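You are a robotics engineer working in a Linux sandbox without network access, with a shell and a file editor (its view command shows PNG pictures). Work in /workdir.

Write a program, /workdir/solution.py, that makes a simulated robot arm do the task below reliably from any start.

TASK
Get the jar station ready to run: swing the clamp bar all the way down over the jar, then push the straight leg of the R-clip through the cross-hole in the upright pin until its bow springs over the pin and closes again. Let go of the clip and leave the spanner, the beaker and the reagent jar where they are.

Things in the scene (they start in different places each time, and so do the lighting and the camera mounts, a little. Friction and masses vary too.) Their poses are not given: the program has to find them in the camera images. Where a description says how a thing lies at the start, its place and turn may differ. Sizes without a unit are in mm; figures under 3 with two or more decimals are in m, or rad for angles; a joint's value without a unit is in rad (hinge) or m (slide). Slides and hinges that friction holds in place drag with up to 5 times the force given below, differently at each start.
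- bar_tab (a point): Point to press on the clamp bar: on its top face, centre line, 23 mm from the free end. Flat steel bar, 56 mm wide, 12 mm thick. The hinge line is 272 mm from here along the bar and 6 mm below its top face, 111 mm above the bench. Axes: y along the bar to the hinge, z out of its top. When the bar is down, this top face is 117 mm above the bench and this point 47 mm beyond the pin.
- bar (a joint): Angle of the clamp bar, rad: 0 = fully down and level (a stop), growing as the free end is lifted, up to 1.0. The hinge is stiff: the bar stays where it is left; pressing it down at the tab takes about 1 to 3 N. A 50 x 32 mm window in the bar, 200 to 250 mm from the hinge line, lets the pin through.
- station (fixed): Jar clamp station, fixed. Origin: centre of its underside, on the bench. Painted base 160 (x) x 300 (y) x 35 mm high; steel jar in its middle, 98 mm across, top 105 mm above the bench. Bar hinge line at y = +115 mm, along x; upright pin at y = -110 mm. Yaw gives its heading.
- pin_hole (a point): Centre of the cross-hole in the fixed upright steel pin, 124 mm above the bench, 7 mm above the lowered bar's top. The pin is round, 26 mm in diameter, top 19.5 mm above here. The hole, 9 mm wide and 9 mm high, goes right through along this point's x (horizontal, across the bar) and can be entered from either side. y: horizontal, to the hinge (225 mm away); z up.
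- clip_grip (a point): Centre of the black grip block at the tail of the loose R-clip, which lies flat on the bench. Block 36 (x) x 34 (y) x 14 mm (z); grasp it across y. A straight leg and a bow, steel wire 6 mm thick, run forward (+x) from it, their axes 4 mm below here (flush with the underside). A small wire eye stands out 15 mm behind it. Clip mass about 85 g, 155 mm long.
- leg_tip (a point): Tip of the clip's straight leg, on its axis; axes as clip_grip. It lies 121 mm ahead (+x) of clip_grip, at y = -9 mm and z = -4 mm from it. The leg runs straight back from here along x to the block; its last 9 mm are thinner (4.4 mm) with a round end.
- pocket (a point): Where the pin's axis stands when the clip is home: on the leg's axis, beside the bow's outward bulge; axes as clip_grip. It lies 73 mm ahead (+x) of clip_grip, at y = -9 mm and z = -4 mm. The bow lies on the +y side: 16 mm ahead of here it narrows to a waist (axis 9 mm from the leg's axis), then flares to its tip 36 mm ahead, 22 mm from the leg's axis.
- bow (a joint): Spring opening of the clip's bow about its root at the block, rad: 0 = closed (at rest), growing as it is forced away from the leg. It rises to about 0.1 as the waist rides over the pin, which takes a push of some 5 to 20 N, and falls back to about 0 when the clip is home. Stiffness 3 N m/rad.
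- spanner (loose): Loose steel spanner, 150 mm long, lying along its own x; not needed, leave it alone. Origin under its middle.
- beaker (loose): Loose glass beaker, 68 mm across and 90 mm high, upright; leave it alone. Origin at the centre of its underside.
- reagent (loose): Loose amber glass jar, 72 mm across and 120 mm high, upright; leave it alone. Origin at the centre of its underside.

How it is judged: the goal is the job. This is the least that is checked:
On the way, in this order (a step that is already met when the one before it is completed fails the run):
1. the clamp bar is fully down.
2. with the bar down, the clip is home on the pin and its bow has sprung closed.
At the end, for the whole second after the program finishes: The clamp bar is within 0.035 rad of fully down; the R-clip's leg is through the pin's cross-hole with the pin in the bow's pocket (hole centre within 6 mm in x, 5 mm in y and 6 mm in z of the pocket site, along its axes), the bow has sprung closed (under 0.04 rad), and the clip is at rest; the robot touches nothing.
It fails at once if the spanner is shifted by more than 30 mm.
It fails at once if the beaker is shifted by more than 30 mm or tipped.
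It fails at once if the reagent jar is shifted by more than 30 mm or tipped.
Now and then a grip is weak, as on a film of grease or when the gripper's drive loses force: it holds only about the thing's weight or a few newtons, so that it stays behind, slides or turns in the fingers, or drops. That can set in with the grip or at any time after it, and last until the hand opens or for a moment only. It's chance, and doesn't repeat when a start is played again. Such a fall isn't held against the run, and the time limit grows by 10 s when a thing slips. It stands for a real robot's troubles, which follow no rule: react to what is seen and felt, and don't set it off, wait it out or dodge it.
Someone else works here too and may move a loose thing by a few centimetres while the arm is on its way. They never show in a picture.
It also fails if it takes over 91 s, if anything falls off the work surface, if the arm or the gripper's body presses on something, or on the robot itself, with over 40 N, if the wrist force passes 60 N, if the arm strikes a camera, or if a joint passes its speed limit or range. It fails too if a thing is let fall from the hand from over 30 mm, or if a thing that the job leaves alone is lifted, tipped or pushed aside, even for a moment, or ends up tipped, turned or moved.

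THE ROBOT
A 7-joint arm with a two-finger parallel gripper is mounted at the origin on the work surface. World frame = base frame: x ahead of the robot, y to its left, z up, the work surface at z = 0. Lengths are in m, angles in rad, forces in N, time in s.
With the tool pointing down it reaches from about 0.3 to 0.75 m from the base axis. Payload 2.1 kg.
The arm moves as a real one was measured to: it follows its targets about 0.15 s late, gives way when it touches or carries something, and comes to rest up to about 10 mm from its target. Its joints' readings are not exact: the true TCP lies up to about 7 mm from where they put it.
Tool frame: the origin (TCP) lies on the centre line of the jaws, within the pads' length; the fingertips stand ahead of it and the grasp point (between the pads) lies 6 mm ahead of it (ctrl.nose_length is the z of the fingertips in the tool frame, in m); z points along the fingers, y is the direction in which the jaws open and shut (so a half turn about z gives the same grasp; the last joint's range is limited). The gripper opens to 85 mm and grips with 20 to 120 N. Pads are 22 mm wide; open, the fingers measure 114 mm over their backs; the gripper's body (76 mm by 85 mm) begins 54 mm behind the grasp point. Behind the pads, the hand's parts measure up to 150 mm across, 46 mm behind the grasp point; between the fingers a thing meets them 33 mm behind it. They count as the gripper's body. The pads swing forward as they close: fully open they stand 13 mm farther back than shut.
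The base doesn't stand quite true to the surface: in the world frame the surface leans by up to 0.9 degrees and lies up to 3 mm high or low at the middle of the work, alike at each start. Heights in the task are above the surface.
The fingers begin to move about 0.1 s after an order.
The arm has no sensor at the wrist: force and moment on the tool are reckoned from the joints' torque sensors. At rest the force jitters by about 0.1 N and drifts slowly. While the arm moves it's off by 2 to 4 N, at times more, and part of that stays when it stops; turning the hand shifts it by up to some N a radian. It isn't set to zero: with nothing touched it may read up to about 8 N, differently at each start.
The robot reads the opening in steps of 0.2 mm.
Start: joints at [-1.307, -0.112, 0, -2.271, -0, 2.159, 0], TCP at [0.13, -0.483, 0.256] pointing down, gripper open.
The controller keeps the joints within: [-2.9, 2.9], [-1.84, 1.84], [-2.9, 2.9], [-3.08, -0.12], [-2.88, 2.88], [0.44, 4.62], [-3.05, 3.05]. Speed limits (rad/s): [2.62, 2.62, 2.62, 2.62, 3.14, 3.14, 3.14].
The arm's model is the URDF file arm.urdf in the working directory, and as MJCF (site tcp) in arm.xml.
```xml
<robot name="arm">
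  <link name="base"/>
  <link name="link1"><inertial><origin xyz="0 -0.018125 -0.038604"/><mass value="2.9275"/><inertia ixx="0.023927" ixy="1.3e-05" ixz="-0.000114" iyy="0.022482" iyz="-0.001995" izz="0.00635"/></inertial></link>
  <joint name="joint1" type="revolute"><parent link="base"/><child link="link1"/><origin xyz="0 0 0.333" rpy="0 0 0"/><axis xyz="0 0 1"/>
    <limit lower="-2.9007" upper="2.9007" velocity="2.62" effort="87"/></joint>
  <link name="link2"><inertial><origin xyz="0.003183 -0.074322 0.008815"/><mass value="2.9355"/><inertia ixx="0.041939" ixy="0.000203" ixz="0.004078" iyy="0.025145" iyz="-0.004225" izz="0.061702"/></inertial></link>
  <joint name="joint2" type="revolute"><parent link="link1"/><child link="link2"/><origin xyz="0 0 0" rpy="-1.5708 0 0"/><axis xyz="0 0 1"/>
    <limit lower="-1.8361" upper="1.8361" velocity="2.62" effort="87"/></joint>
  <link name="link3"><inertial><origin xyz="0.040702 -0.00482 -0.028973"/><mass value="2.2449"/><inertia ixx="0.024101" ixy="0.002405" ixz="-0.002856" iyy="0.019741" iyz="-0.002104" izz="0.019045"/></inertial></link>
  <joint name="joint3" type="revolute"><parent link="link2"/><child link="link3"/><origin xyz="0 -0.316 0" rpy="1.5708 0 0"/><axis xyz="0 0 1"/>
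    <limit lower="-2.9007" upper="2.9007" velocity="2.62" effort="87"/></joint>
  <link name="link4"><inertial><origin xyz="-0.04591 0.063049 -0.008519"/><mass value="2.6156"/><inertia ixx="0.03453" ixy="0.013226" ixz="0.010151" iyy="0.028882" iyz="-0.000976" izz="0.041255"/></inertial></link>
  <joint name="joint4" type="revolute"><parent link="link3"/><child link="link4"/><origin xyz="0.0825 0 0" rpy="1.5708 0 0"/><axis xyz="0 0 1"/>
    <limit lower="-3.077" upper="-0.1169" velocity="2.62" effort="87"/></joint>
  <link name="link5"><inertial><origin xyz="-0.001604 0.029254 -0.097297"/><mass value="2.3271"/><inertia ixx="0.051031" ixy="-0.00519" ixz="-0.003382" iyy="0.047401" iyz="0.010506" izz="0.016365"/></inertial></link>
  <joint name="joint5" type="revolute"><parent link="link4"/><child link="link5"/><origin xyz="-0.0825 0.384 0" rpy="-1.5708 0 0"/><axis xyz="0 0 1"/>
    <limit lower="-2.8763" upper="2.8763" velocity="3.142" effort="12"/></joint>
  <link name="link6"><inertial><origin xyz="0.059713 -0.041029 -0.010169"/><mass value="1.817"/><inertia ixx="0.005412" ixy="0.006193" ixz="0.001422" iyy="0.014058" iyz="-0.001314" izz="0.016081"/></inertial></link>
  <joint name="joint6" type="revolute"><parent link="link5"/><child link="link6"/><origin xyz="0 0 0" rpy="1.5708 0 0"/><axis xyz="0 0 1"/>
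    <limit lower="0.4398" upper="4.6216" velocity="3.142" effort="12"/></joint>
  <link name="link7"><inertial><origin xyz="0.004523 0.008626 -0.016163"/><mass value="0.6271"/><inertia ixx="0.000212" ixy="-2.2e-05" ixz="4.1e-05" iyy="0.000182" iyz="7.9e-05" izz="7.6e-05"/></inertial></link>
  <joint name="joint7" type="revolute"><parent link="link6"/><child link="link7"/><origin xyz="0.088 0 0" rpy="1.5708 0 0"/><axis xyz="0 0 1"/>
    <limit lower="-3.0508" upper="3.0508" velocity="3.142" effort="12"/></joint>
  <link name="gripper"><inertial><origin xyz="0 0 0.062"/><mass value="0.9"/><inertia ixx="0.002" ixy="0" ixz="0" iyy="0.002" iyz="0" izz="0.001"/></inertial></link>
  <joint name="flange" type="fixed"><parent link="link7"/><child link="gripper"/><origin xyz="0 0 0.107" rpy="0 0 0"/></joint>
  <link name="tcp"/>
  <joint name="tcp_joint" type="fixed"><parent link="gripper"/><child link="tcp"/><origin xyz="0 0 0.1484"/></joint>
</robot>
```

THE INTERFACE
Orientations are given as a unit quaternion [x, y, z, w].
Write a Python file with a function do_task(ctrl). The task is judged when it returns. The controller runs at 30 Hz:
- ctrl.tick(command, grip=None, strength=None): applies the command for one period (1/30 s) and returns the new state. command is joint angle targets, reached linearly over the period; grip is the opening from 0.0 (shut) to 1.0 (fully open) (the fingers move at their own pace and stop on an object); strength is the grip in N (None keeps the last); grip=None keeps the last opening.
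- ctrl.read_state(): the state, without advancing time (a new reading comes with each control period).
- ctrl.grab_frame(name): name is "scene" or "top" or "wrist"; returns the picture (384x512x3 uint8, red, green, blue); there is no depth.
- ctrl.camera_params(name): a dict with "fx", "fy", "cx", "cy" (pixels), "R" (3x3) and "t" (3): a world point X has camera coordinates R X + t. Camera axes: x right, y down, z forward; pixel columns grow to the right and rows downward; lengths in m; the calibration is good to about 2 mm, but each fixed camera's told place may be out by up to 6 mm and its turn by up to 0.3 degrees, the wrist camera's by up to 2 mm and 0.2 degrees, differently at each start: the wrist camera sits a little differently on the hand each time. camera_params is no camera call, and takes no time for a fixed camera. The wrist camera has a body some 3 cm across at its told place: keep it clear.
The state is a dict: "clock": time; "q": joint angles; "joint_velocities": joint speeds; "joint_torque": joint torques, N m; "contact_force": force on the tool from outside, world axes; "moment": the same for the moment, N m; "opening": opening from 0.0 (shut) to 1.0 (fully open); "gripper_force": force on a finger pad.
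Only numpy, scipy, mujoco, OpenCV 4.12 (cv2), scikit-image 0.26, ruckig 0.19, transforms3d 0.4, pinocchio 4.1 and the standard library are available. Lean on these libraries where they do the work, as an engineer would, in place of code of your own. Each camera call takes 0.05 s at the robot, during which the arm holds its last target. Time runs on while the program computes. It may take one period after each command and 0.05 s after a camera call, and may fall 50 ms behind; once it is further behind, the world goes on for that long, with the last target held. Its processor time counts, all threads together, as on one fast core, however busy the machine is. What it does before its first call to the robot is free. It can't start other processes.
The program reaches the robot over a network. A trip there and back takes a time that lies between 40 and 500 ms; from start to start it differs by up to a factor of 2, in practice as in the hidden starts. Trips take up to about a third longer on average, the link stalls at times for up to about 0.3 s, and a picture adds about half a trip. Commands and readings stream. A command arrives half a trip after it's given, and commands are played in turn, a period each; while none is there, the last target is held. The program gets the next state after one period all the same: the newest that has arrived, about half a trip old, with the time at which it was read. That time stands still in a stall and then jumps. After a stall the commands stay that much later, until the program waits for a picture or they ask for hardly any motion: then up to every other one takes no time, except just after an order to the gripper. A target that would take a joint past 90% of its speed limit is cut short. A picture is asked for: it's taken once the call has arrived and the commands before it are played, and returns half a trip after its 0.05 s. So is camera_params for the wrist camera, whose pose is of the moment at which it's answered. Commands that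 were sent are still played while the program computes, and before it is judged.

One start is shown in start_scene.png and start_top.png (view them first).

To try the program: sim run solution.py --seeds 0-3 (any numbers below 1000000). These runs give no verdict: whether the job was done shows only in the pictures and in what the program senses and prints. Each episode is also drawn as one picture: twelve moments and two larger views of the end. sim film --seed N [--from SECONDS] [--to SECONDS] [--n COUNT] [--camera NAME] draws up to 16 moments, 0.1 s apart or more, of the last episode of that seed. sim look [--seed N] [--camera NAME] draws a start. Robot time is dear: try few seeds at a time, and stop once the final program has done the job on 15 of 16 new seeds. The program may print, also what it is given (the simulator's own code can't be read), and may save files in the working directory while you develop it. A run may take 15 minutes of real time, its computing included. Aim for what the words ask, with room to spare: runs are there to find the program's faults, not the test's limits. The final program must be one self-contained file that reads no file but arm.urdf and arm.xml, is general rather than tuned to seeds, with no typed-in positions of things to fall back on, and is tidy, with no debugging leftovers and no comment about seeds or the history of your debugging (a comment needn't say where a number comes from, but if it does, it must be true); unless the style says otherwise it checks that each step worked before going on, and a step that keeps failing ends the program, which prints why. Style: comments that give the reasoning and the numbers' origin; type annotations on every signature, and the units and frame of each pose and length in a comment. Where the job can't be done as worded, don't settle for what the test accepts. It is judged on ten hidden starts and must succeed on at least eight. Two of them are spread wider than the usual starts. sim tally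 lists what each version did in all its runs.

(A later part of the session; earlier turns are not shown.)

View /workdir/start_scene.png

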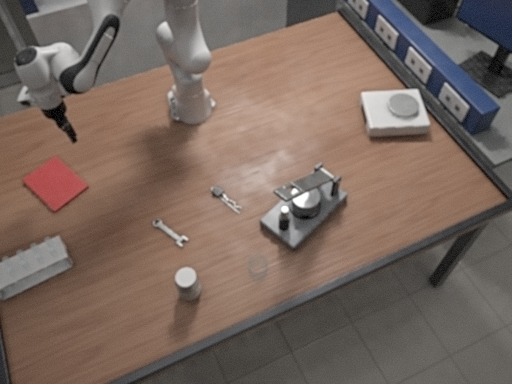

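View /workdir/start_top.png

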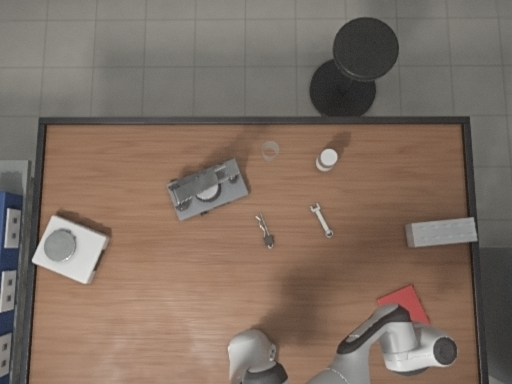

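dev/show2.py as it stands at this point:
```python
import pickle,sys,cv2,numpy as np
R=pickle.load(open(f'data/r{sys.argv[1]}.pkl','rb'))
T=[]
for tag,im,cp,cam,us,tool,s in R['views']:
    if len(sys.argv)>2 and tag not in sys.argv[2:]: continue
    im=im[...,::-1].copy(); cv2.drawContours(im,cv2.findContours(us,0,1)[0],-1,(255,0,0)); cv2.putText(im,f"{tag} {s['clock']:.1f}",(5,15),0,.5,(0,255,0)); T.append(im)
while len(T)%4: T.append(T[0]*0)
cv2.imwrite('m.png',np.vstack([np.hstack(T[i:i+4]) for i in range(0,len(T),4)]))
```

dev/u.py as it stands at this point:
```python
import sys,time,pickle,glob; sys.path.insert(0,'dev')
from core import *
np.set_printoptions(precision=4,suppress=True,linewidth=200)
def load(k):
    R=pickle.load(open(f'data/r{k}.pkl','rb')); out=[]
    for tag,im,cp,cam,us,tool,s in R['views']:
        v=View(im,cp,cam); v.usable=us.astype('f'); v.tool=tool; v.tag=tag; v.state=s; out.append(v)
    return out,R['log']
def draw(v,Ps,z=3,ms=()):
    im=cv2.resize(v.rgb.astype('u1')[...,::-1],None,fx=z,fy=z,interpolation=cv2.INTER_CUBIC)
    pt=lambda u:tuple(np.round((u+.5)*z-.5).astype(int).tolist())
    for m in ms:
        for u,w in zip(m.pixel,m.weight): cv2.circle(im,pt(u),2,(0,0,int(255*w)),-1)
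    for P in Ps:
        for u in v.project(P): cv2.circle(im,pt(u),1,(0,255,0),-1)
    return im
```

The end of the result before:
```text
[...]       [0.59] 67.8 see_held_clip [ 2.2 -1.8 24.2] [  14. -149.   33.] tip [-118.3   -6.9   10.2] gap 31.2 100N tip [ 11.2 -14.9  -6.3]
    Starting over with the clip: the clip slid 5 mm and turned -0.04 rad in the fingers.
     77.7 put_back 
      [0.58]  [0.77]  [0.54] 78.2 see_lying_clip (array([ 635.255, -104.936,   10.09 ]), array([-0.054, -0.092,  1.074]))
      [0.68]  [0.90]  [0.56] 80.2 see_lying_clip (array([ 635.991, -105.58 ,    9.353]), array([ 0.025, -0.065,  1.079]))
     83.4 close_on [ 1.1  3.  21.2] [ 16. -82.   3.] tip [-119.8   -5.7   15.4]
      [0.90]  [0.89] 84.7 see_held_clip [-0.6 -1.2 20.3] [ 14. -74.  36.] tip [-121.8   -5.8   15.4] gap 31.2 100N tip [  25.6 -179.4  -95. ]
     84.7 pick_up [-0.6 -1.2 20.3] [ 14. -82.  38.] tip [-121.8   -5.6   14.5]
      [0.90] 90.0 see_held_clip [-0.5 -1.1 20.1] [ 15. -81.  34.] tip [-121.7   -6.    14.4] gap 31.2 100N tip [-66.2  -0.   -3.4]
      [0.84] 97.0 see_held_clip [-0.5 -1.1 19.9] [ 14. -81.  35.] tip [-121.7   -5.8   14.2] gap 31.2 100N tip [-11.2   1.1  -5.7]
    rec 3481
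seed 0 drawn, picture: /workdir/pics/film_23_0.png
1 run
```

```bash
cd /workdir; python dev/show2.py 3481
```

View /workdir/m.png

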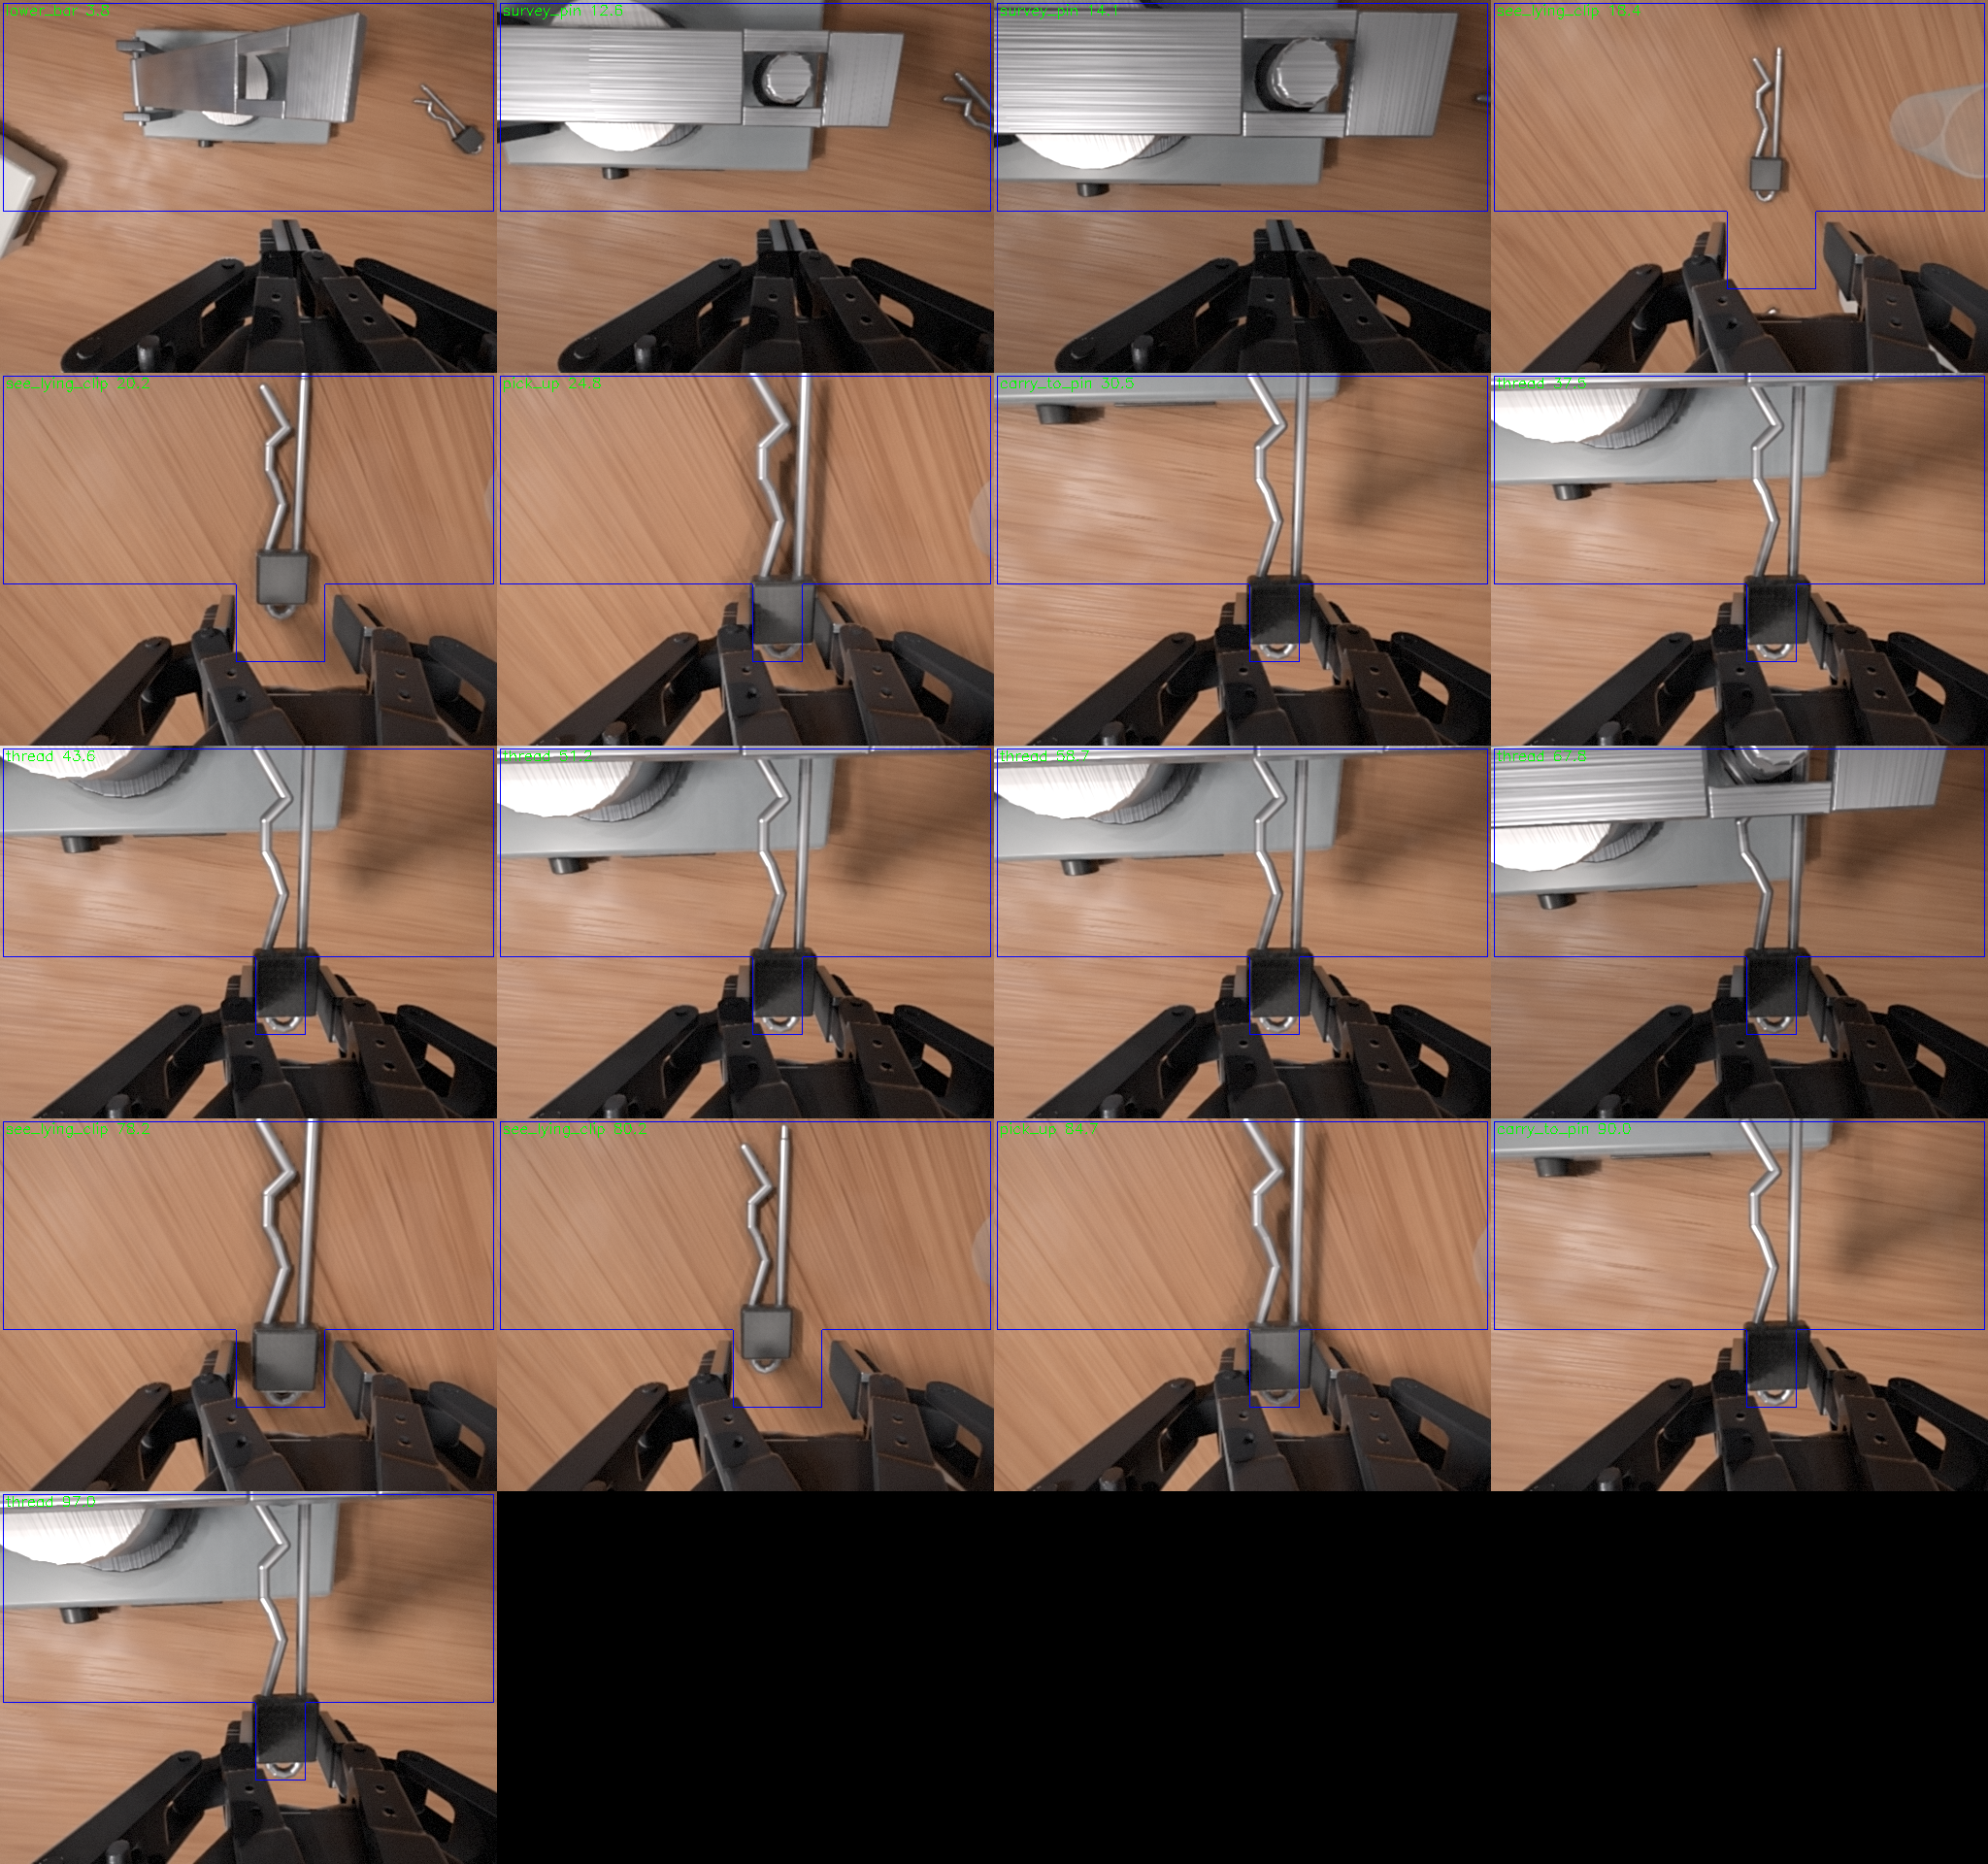

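```bash
cd /workdir; cp data/r3481.pkl data/rold0.pkl; cp data/old3.pkl data/rold3.pkl; cat > dev/t6.py <<'E'
from u import *
import core
from scipy.optimize import least_squares
items=[]
for k in ('old0','old3'):
    V,_=load(k)
    for v in V:
        if v.tag in('see_lying_clip','clip','pre'):
            c=apply(v.tool,np.array([0,0,0.])); f=search_clip(v,c[0]+steps(.1,.002),c[1]+steps(.1,.002),pose((5,5,0)))
            if f: items.append((v,f[0][1]))
        if v.tag in('pick_up','high','lifted','carry_to_pin'):
            v.usable[265:295]=v.usable[260]
            items.append((v,best_clip(v,v.tool@np.linalg.inv(pose((0,0,.02),(0,np.pi,0))),x=steps(.004,.002),y=steps(.003,.0015),yaw=steps(.06,.015))))
items=[(v,fit_clip(v,g,(.005,.005,.005,.002,.002,.05))) for v,g in items]
print([round(f[1],2) for v,f in items]); items=[(v,f[0]) for v,f in items]
B0=BOW.copy(); cnt=[len(along(B0[i:i+2],2.5*MM,1.5*MM)) for i in range(6)]
def model(p,eye):
    B=B0.copy(); B[:,:2]+=p[:14].reshape(7,2)*MM
    W=[along(LEG,3*MM)]
    for i in range(6):
        s=((np.arange(cnt[i])+.5)/cnt[i]*.8+.1)[:,None]; a=B[i]+s*(B[i+1]-B[i]); W.append(np.stack([a,a+unit(B[i+1]-B[i])*MM],1))
    E=block_outline(eye).copy(); ax=np.abs(E[:,1,1]-E[:,0,1])>1e-4
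    E[ax&(E[:,0,0]>0),:,0]-=p[14]*MM; E[ax&(E[:,0,0]<0),:,0]+=p[15]*MM; E[~ax,:,1]-=np.sign(E[~ax,:,1])*p[16]*MM
    return np.concatenate(W+[E])
n=len(items); x=np.zeros(17+6*n); eyes=[apply(np.linalg.inv(c),v.camera[:3,3]) for v,c in items]
sig=np.r_[[2]*10,.3,.3,.3,.3,2,2,2,np.tile([9,9,9,10,10,50],n)]; sig[0]=.01
P=lambda x,i: apply(items[i][1]@pose(x[17+6*i:20+6*i]*MM,x[20+6*i:23+6*i]*MM),model(x,eyes[i]))
for it in range(3):
    M=[]
    for i,(v,c) in enumerate(items):
        w=P(x,i); s=np.flatnonzero(v.sees(w[:,0])); M.append([match_wires(v,w,s[s<len(WIRES)],3),match_edges(v,w,s[s>=len(WIRES)],4)])
    def res(x):
        o=[x/sig]
        for i in range(n):
            w=P(x,i)[:,0]; o+=[m.misses(w)*m.weight for m in M[i]]
        return np.concatenate(o)
    x=least_squares(res,x,loss='cauchy',f_scale=.7,max_nfev=6).x
    print((1e3*B0[:,:2]+x[:14].reshape(7,2)).round(2).tolist(),x[14:17],np.median(np.abs(res(x))))
T=[]
for i,(v,c) in enumerate(items):
    C=c@pose(x[17+6*i:20+6*i]*MM,x[20+6*i:23+6*i]*MM); H=np.linalg.inv(v.tool)@C; print(v.tag,1e3*C[:3,3],1e3*H[:3,3],x[20+6*i:23+6*i])
    if i in (1,2,3,6,7,len(items)-1):
        u=int(v.project(apply(C,POCKET))[0]*4); T.append(draw(v,[P(x,i)[:,0]],4,M[i])[:1180,u-200:u+130])
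cv2.imwrite('m.png',np.hstack(T))
R=pickle.load(open('data/rold0.pkl','rb')); v=load('old0')[0][0]; st=Station(*R['ctx'][0][:2])
a=draw(v,[apply(st.frame,station_edges(st.angle)[:,0])],2); st.frame=slide_station(v,st,.022,.002); print(st.frame[:3,3],scan_bar([v],st.frame))
cv2.imwrite('m2.png',np.hstack([a,draw(v,[apply(st.frame,station_edges(st.angle)[:,0])],2)]))
E
python dev/t6.py
```

View /workdir/m.png

View /workdir/m2.png

```text
[0.86, 0.64, 0.88, 0.9, 0.65, 0.7, 0.89, 0.93, 0.89, 0.82, 0.67, 0.88, 0.86]
[[18.0, 9.34], [45.87, 0.96], [60.73, 6.11], [65.86, 9.46], [79.66, 9.47], [88.99, 0.03], [109.01, 12.97]] [0.3271 1.0621 0.8144] 0.24728023837222313
[[18.0, 9.28], [45.71, 0.95], [60.54, 6.18], [65.68, 9.52], [79.63, 9.4], [88.99, 0.0], [109.05, 12.93]] [0.642  1.087  1.1048] 0.23479841817222907
[[18.0, 9.26], [45.62, 0.95], [60.59, 6.21], [65.5, 9.53], [79.69, 9.44], [88.99, -0.01], [109.04, 12.92]] [0.8127 0.8783 1.1428] 0.2281937144076965
see_lying_clip [ 643.0375 -106.8831    8.2282] [  0.4793  -7.7204 173.5226] [-1.6953  0.1989  0.7772]
see_lying_clip [ 639.8493 -108.2058   13.2826] [-0.9475 -2.5006 55.3668] [-2.933   3.1687 -1.0089]
pick_up [ 658.4636 -105.264    27.6713] [-1.4334 -1.1549 18.3884] [ 1.9923 -2.5132  2.2711]
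carry_to_pin [474.2048 152.7396 132.7445] [-1.9343 -0.3746 13.2419] [ 1.2176 52.0046 -4.8118]
see_lying_clip [ 635.9012 -104.8234   11.054 ] [ 0.1472 -0.9184 19.4855] [-63.9519  -6.6423  -1.2966]
see_lying_clip [ 632.9782 -108.7959   13.3881] [ 5.7327  5.7919 55.4551] [-1.4742  2.6291  0.9243]
pick_up [ 651.67   -107.3925   30.5541] [-1.1777 -1.167  18.5027] [ 3.3965 -5.584   2.9434]
carry_to_pin [473.5647 152.6657 132.3872] [-1.641  -0.3246 13.3228] [ 2.0532 46.3779 -4.4909]
clip [ 562.7991 -242.8548   11.8642] [-24.3809   9.0688 160.3868] [1.6012 1.6471 6.107 ]
clip [ 562.3778 -241.4951   13.8693] [-2.2567 -5.0913 69.5311] [-0.0512  0.2872  7.9358]
pre [ 562.2584 -239.9454   14.2699] [-1.8222 -2.0729 14.109 ] [-21.0682  -2.4702  -4.7435]
lifted [ 573.8885 -245.1784   30.8252] [-2.172  -0.8487 18.0536] [-0.0678  6.389   2.4593]
high [ 570.7381 -244.8994  164.3816] [-2.2391 -0.7496 18.0369] [-2.1253  2.8632  2.0454]
[0.6432 0.2766 0.    ] 1.0375
```

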